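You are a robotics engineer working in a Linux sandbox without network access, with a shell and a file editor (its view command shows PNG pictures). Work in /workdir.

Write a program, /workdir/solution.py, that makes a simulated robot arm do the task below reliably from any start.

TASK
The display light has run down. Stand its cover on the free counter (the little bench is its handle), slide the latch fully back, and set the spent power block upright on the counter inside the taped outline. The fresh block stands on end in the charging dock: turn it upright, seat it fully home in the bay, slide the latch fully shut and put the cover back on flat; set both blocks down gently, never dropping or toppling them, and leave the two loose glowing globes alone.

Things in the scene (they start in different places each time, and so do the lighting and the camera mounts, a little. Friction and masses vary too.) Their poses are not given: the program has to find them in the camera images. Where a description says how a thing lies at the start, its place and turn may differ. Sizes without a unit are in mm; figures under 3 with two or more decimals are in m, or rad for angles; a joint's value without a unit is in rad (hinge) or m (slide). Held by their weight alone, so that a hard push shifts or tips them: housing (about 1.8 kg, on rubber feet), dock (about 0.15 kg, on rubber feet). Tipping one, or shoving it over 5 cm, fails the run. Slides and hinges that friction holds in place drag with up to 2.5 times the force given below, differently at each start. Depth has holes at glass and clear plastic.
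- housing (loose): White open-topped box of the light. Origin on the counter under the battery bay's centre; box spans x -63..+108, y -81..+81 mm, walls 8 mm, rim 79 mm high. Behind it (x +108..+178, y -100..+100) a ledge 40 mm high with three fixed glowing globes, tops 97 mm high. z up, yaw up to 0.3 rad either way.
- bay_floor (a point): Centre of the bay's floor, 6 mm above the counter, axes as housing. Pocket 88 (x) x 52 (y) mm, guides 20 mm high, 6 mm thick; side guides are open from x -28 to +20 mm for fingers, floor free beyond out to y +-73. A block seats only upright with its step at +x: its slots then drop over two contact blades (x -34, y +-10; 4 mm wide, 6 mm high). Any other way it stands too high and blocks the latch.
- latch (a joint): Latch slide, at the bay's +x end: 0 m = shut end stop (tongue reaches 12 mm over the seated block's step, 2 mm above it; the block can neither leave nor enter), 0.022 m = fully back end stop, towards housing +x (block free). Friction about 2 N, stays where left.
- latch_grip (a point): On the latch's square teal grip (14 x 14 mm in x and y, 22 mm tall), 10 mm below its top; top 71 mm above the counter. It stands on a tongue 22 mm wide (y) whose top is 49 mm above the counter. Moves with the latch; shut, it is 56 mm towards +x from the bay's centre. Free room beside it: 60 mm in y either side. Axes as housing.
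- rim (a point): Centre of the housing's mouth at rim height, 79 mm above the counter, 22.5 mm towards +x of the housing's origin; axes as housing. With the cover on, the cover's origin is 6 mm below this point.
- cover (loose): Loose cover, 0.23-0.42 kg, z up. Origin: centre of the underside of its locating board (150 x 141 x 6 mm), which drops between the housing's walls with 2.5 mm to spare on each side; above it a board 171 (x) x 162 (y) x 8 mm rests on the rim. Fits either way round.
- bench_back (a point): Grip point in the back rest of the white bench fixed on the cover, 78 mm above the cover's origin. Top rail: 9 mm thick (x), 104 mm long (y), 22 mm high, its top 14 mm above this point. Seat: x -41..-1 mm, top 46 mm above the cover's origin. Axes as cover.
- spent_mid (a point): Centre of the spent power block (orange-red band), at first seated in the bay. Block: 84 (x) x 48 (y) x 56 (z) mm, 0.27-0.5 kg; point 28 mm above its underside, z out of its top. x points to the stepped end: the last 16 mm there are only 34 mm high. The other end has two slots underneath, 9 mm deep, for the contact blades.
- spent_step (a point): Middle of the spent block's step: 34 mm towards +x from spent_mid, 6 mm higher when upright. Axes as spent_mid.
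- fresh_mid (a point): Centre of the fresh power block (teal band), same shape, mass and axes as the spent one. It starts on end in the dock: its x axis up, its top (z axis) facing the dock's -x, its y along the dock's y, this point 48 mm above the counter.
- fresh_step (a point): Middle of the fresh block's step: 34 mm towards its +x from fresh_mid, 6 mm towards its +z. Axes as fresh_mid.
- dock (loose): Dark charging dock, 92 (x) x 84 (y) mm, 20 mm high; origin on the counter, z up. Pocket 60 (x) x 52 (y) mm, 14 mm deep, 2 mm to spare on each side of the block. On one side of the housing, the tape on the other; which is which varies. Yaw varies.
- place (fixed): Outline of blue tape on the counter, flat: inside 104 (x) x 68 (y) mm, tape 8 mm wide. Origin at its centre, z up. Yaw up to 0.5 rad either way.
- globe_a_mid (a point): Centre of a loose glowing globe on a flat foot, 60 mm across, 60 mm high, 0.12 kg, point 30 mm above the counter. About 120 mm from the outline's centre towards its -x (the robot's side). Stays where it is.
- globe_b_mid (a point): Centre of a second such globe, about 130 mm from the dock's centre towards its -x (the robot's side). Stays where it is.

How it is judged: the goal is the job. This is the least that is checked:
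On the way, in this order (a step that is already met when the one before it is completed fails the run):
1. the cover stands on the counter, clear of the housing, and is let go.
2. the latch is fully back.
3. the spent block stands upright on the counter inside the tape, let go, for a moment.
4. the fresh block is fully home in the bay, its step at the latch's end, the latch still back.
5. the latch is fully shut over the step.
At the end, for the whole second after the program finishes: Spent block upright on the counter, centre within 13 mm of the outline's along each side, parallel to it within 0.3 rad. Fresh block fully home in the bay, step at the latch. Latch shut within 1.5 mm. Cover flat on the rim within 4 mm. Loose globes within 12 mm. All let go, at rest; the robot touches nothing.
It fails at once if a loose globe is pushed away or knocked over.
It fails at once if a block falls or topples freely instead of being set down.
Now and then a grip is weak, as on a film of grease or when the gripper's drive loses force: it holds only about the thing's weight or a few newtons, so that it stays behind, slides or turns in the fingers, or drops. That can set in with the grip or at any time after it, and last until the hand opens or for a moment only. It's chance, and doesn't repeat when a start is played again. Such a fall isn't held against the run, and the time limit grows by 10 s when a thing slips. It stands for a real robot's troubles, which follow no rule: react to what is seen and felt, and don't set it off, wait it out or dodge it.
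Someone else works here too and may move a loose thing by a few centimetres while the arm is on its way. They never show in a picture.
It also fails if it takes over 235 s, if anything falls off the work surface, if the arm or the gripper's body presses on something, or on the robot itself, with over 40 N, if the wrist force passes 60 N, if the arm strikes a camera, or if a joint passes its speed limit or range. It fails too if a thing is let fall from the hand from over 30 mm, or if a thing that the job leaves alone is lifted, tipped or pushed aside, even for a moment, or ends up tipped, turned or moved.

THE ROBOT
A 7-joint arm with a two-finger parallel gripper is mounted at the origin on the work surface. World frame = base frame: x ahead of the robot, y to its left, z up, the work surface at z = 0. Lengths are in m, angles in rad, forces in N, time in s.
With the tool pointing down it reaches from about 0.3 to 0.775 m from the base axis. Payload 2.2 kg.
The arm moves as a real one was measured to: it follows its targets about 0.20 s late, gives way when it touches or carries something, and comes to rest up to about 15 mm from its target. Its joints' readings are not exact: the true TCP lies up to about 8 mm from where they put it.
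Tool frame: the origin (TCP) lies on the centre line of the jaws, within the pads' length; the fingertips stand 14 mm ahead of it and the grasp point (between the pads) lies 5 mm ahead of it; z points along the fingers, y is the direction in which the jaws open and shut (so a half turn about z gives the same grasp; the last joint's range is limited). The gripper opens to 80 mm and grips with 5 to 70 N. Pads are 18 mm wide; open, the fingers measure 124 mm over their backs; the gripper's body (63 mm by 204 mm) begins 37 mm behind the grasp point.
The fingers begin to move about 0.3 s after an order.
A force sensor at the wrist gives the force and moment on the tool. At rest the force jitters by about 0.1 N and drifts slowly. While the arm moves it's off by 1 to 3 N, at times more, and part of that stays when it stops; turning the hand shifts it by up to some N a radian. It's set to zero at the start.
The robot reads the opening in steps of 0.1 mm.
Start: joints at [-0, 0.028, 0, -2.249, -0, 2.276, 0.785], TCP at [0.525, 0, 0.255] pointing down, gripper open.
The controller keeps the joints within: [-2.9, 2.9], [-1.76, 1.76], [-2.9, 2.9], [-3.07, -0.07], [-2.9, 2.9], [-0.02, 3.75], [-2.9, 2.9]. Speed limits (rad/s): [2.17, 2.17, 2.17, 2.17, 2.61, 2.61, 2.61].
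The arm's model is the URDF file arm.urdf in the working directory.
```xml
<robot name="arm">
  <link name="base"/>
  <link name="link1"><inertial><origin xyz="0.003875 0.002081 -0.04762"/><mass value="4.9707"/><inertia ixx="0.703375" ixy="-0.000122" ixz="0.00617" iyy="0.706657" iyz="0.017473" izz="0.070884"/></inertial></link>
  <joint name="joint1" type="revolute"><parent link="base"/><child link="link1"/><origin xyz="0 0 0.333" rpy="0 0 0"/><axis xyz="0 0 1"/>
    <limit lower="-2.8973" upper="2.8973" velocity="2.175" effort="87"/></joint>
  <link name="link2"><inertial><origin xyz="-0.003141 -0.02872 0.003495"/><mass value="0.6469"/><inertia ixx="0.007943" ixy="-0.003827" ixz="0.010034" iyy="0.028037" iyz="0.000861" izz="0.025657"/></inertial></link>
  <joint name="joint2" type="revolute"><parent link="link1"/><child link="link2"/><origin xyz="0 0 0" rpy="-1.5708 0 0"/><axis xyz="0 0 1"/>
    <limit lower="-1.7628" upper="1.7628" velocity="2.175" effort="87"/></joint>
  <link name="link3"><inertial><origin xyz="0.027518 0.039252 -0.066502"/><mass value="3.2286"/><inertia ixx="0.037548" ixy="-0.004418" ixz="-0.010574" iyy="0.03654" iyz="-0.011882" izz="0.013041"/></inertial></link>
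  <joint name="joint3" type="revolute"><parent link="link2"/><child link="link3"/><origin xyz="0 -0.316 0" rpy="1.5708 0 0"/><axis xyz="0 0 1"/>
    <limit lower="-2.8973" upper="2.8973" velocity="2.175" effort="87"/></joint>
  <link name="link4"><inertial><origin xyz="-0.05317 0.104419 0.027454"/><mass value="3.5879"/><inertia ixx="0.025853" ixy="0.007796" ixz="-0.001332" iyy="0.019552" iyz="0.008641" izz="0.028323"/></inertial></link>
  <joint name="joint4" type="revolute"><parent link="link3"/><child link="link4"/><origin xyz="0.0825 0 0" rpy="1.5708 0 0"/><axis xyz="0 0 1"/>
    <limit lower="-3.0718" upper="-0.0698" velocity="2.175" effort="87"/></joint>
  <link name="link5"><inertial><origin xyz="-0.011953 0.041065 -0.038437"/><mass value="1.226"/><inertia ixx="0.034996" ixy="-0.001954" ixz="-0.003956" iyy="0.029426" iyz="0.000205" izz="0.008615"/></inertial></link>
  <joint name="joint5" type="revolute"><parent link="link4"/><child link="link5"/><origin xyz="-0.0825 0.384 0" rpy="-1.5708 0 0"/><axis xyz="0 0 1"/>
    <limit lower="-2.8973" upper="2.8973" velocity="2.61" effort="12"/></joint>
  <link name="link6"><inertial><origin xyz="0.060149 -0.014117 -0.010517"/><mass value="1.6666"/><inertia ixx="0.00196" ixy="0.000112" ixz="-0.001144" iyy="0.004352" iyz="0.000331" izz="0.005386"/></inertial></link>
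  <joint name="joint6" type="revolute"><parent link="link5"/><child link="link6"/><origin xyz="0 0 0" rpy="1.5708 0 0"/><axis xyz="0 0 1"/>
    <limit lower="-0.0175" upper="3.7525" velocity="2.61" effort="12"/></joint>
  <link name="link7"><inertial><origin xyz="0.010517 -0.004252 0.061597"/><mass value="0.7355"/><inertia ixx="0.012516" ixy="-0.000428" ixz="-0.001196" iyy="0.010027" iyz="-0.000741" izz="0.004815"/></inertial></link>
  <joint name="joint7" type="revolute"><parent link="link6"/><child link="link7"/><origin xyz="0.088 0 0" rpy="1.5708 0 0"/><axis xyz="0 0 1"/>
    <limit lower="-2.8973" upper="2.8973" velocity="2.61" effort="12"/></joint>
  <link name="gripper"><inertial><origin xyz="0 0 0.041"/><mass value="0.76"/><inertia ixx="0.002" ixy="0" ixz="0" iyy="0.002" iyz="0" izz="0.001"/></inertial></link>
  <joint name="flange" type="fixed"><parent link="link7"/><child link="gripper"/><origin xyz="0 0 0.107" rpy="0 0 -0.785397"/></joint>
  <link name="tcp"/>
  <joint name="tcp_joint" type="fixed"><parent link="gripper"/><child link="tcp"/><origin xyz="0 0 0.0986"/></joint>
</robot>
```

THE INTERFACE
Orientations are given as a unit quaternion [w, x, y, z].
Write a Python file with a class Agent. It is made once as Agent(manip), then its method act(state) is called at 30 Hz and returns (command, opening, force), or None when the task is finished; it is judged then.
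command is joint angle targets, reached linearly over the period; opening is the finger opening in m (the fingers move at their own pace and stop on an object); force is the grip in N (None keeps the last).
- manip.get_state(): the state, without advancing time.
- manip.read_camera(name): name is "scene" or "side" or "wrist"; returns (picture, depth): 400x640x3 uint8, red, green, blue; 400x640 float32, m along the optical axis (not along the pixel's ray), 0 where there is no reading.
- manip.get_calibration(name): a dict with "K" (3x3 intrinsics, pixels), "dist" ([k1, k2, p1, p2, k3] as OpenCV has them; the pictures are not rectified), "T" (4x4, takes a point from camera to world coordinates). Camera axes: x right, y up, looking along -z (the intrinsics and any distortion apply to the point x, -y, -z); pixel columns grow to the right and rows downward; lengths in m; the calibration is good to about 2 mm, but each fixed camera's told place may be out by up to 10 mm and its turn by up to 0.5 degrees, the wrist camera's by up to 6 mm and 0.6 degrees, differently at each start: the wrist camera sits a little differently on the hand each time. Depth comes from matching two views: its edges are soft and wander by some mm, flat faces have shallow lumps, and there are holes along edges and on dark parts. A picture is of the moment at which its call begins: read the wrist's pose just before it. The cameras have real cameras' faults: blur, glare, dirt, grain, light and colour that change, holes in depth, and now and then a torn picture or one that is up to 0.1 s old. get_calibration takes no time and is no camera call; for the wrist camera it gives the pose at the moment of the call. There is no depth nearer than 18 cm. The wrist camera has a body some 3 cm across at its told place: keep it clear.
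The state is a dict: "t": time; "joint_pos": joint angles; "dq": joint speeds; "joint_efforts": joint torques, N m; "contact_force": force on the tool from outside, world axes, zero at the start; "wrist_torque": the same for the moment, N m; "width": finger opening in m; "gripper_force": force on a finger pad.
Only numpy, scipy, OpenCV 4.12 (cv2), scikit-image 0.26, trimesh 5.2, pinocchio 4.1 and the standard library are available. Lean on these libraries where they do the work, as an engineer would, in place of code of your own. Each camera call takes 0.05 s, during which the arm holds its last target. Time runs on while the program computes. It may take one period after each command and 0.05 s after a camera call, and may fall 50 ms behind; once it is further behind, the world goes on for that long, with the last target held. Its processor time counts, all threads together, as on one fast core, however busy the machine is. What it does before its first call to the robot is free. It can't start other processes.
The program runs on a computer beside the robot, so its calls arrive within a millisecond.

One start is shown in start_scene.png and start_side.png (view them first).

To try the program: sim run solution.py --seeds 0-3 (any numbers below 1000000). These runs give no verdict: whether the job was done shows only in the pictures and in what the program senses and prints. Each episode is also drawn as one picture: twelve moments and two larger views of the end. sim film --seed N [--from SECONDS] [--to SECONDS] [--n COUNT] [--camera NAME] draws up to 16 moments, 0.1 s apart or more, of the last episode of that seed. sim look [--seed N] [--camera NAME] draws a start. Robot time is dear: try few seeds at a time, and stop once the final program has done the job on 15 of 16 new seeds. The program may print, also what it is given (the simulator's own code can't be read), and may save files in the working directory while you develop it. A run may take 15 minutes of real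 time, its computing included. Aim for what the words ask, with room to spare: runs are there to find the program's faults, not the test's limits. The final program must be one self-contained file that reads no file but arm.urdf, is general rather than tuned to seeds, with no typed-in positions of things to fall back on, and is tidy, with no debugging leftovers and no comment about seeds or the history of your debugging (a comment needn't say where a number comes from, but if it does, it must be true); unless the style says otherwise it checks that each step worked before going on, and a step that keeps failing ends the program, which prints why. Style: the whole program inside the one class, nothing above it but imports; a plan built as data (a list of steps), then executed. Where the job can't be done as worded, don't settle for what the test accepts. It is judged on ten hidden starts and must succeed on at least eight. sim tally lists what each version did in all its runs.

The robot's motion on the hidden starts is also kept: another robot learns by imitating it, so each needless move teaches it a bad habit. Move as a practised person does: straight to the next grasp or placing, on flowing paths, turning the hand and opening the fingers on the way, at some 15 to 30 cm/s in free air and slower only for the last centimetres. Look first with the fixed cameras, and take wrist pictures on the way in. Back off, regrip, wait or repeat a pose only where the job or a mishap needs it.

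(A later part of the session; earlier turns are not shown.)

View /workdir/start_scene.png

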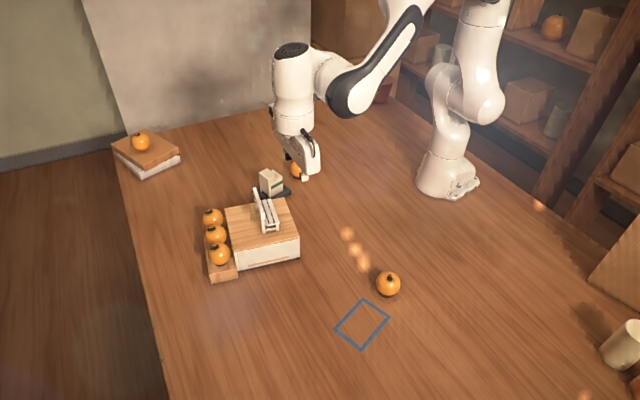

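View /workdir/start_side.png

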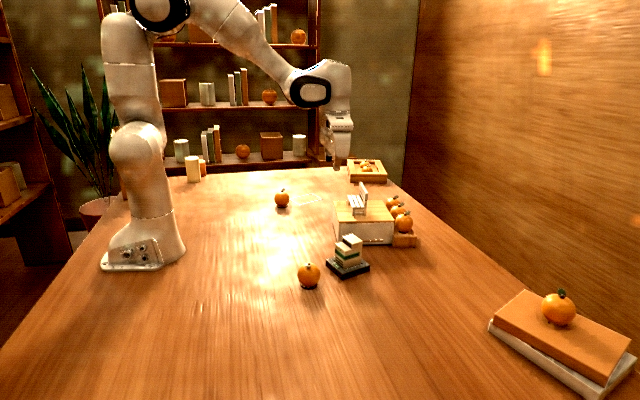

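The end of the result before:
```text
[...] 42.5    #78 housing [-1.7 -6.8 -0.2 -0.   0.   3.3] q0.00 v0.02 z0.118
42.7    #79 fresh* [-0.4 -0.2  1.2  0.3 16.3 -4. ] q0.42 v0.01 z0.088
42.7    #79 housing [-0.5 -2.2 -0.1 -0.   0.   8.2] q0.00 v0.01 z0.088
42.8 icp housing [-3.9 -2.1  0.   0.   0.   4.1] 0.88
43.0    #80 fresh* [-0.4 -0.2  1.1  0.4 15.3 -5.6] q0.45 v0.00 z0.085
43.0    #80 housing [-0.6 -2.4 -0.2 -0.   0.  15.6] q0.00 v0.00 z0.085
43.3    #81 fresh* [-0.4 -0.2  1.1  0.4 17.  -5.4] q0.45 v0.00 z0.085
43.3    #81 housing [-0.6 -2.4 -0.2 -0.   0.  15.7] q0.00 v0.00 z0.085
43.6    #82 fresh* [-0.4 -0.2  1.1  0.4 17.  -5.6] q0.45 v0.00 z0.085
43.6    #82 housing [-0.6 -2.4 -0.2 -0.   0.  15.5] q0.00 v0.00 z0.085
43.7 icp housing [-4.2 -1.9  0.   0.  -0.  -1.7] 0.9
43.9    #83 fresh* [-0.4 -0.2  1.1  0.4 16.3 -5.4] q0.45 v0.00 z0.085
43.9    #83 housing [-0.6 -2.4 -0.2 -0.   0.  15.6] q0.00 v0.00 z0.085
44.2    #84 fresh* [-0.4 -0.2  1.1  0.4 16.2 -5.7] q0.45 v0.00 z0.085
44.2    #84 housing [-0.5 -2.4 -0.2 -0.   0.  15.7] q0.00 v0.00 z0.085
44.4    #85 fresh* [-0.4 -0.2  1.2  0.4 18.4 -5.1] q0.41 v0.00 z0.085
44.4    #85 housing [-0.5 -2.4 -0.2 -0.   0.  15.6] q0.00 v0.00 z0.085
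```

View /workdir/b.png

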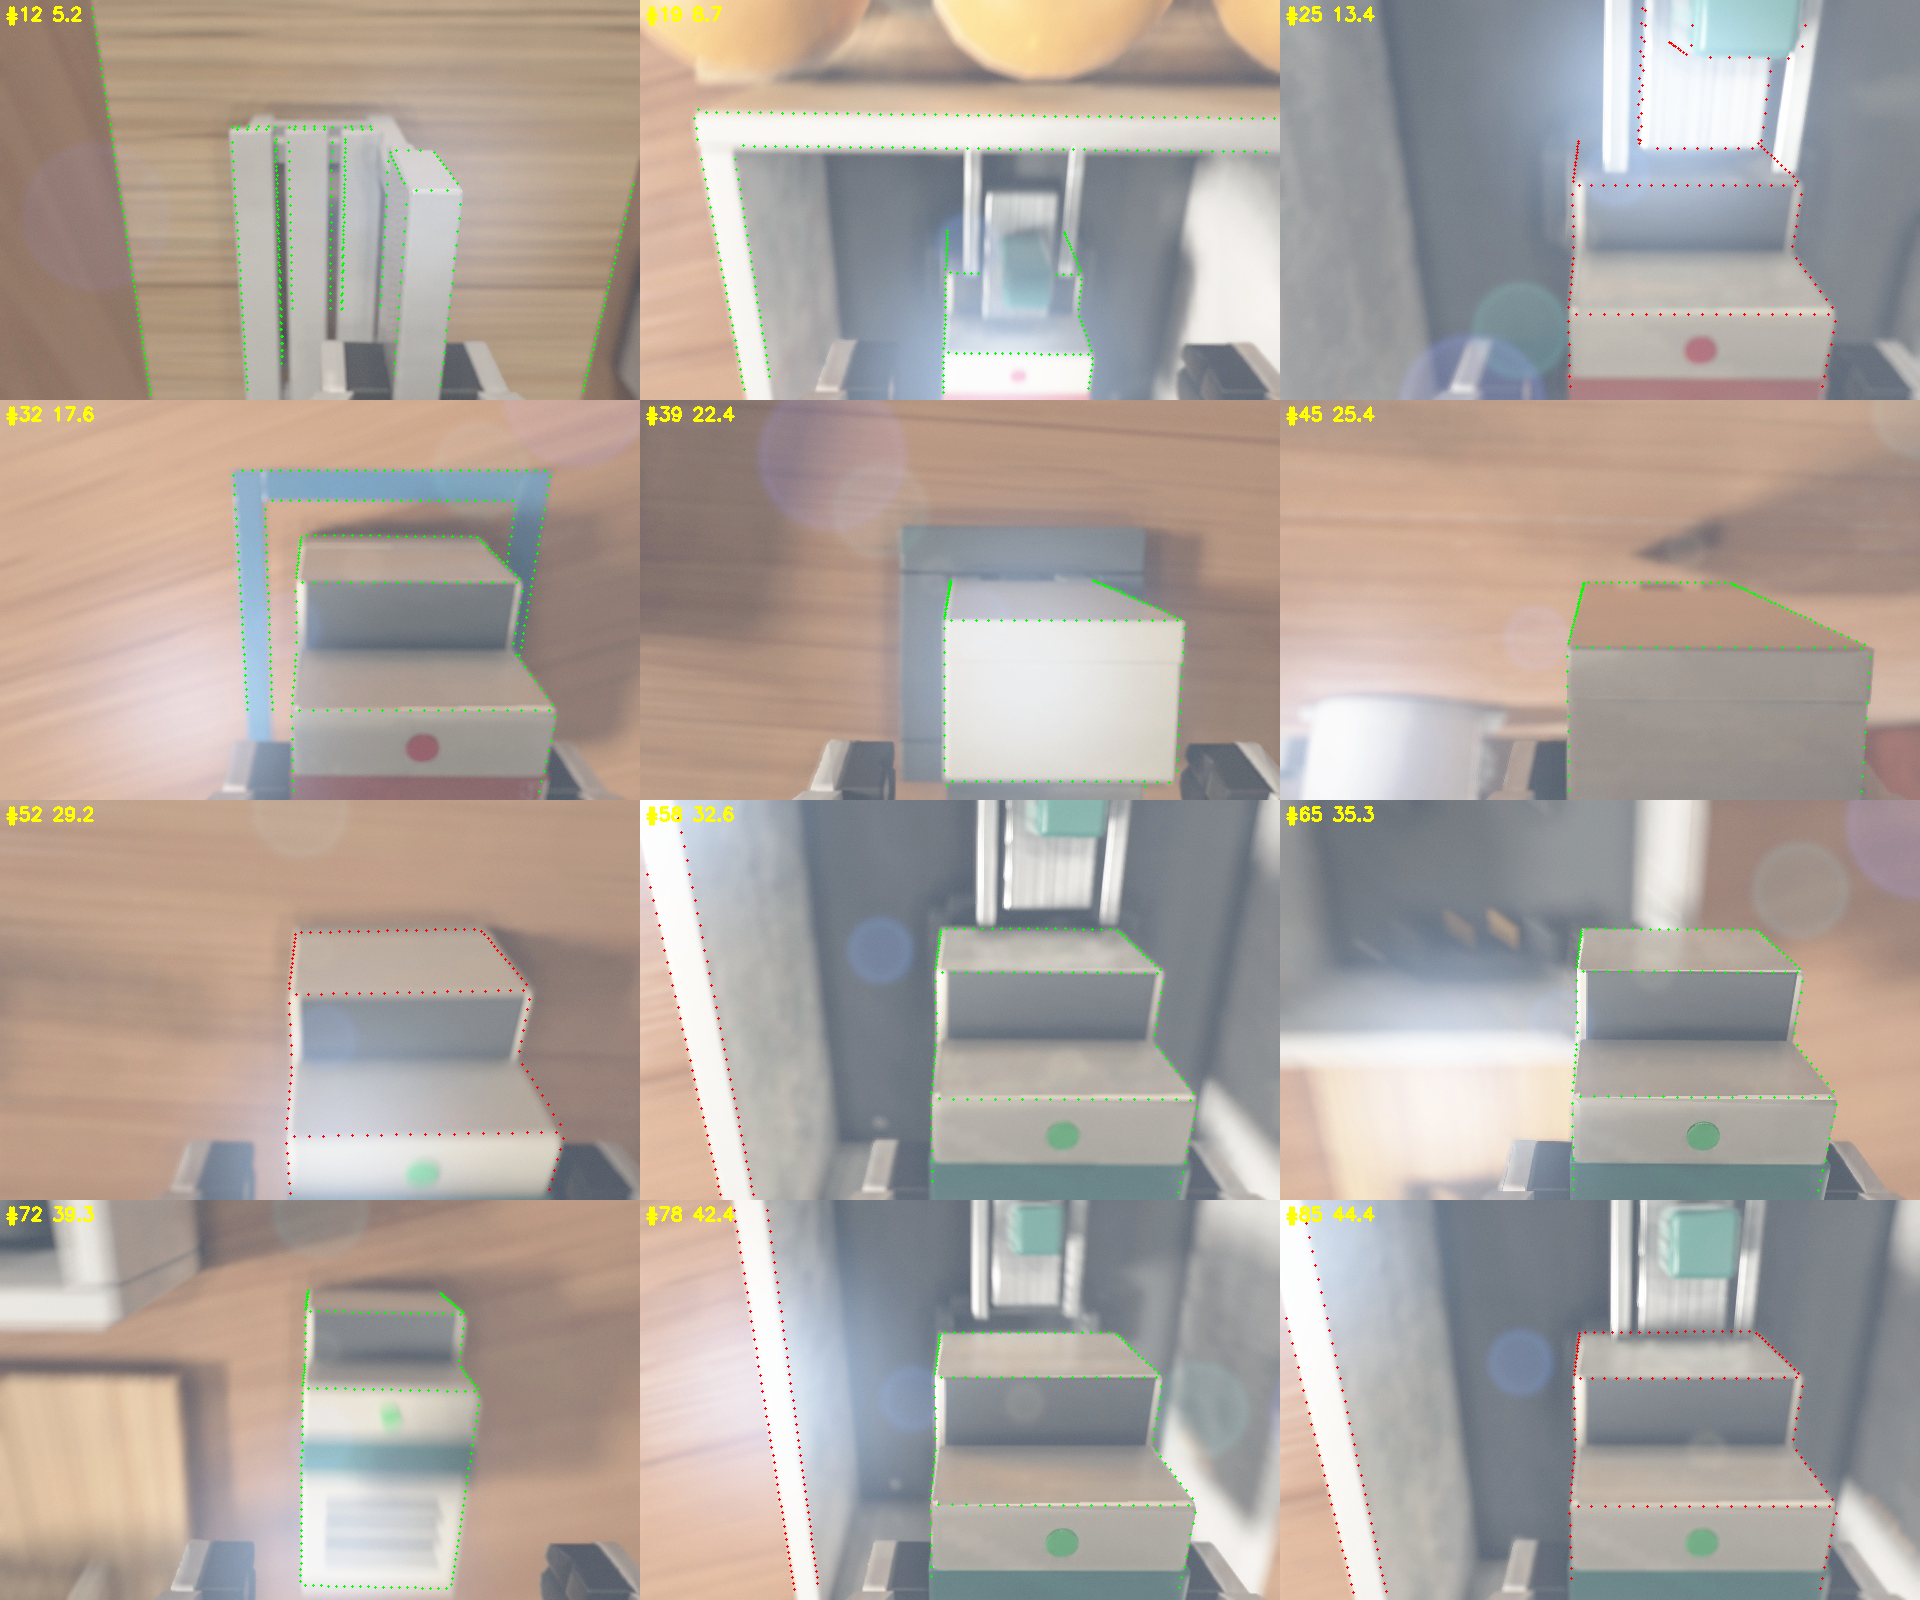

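```bash
cd /workdir; cat > rect.py <<'E'
import pickle,numpy as np,cv2
from solution import Agent
A=Agent(None)
def rect(seed,pic,name,z,cx,cy,S=8):
    L=pickle.load(open('data/r%s.pkl'%seed,'rb'));A.lens=L['lens']
    f=[f for f in L['fits'] if f['pic']==pic and name in f['parts']][0];T=f['frame']@A.screw(f['change'])@np.linalg.inv(f['frame'])@f['parts'][name]
    v,u=np.mgrid[:640,:640];P=np.dstack([cx+(u-320)/S,cy-(v-320)/S,0*u+z]).reshape(-1,3)/1e3
    im=cv2.remap(cv2.imdecode(L['pics'][pic][2],1),A.project(f['view']['eye'],A.apply(T,P))[0].reshape(640,640,2).astype(np.float32),None,cv2.INTER_CUBIC)
    for a in range(-200,200,10):
        cv2.putText(im,str(a),(320+(a-cx)*S-8,12),0,.4,(255,0,0));cv2.putText(im,str(a),(0,324-(a-cy)*S),0,.4,(255,0,0))
    for a in range(-200,200,5):
        for b in range(-200,200,5): cv2.circle(im,(320+(a-cx)*S,320-(b-cy)*S),1,(255,0,0),-1)
    return im
I=[rect(2,19,'housing',49,65,0),rect(2,19,'housing',42,65,0),rect(2,73,'fresh',28,10,0),rect(1,10,'cover',46,-15,30),rect(1,3,'cover',46,-15,30),rect(2,25,'spent',15,60,0)]
cv2.imwrite('b.png',np.vstack([np.hstack(I[:3]),np.hstack(I[3:])])[...,::-1])
E
python rect.py; python show.py 2 p 9 31
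```

View /workdir/b.png

View /workdir/a.png

```text
== seed 2
```

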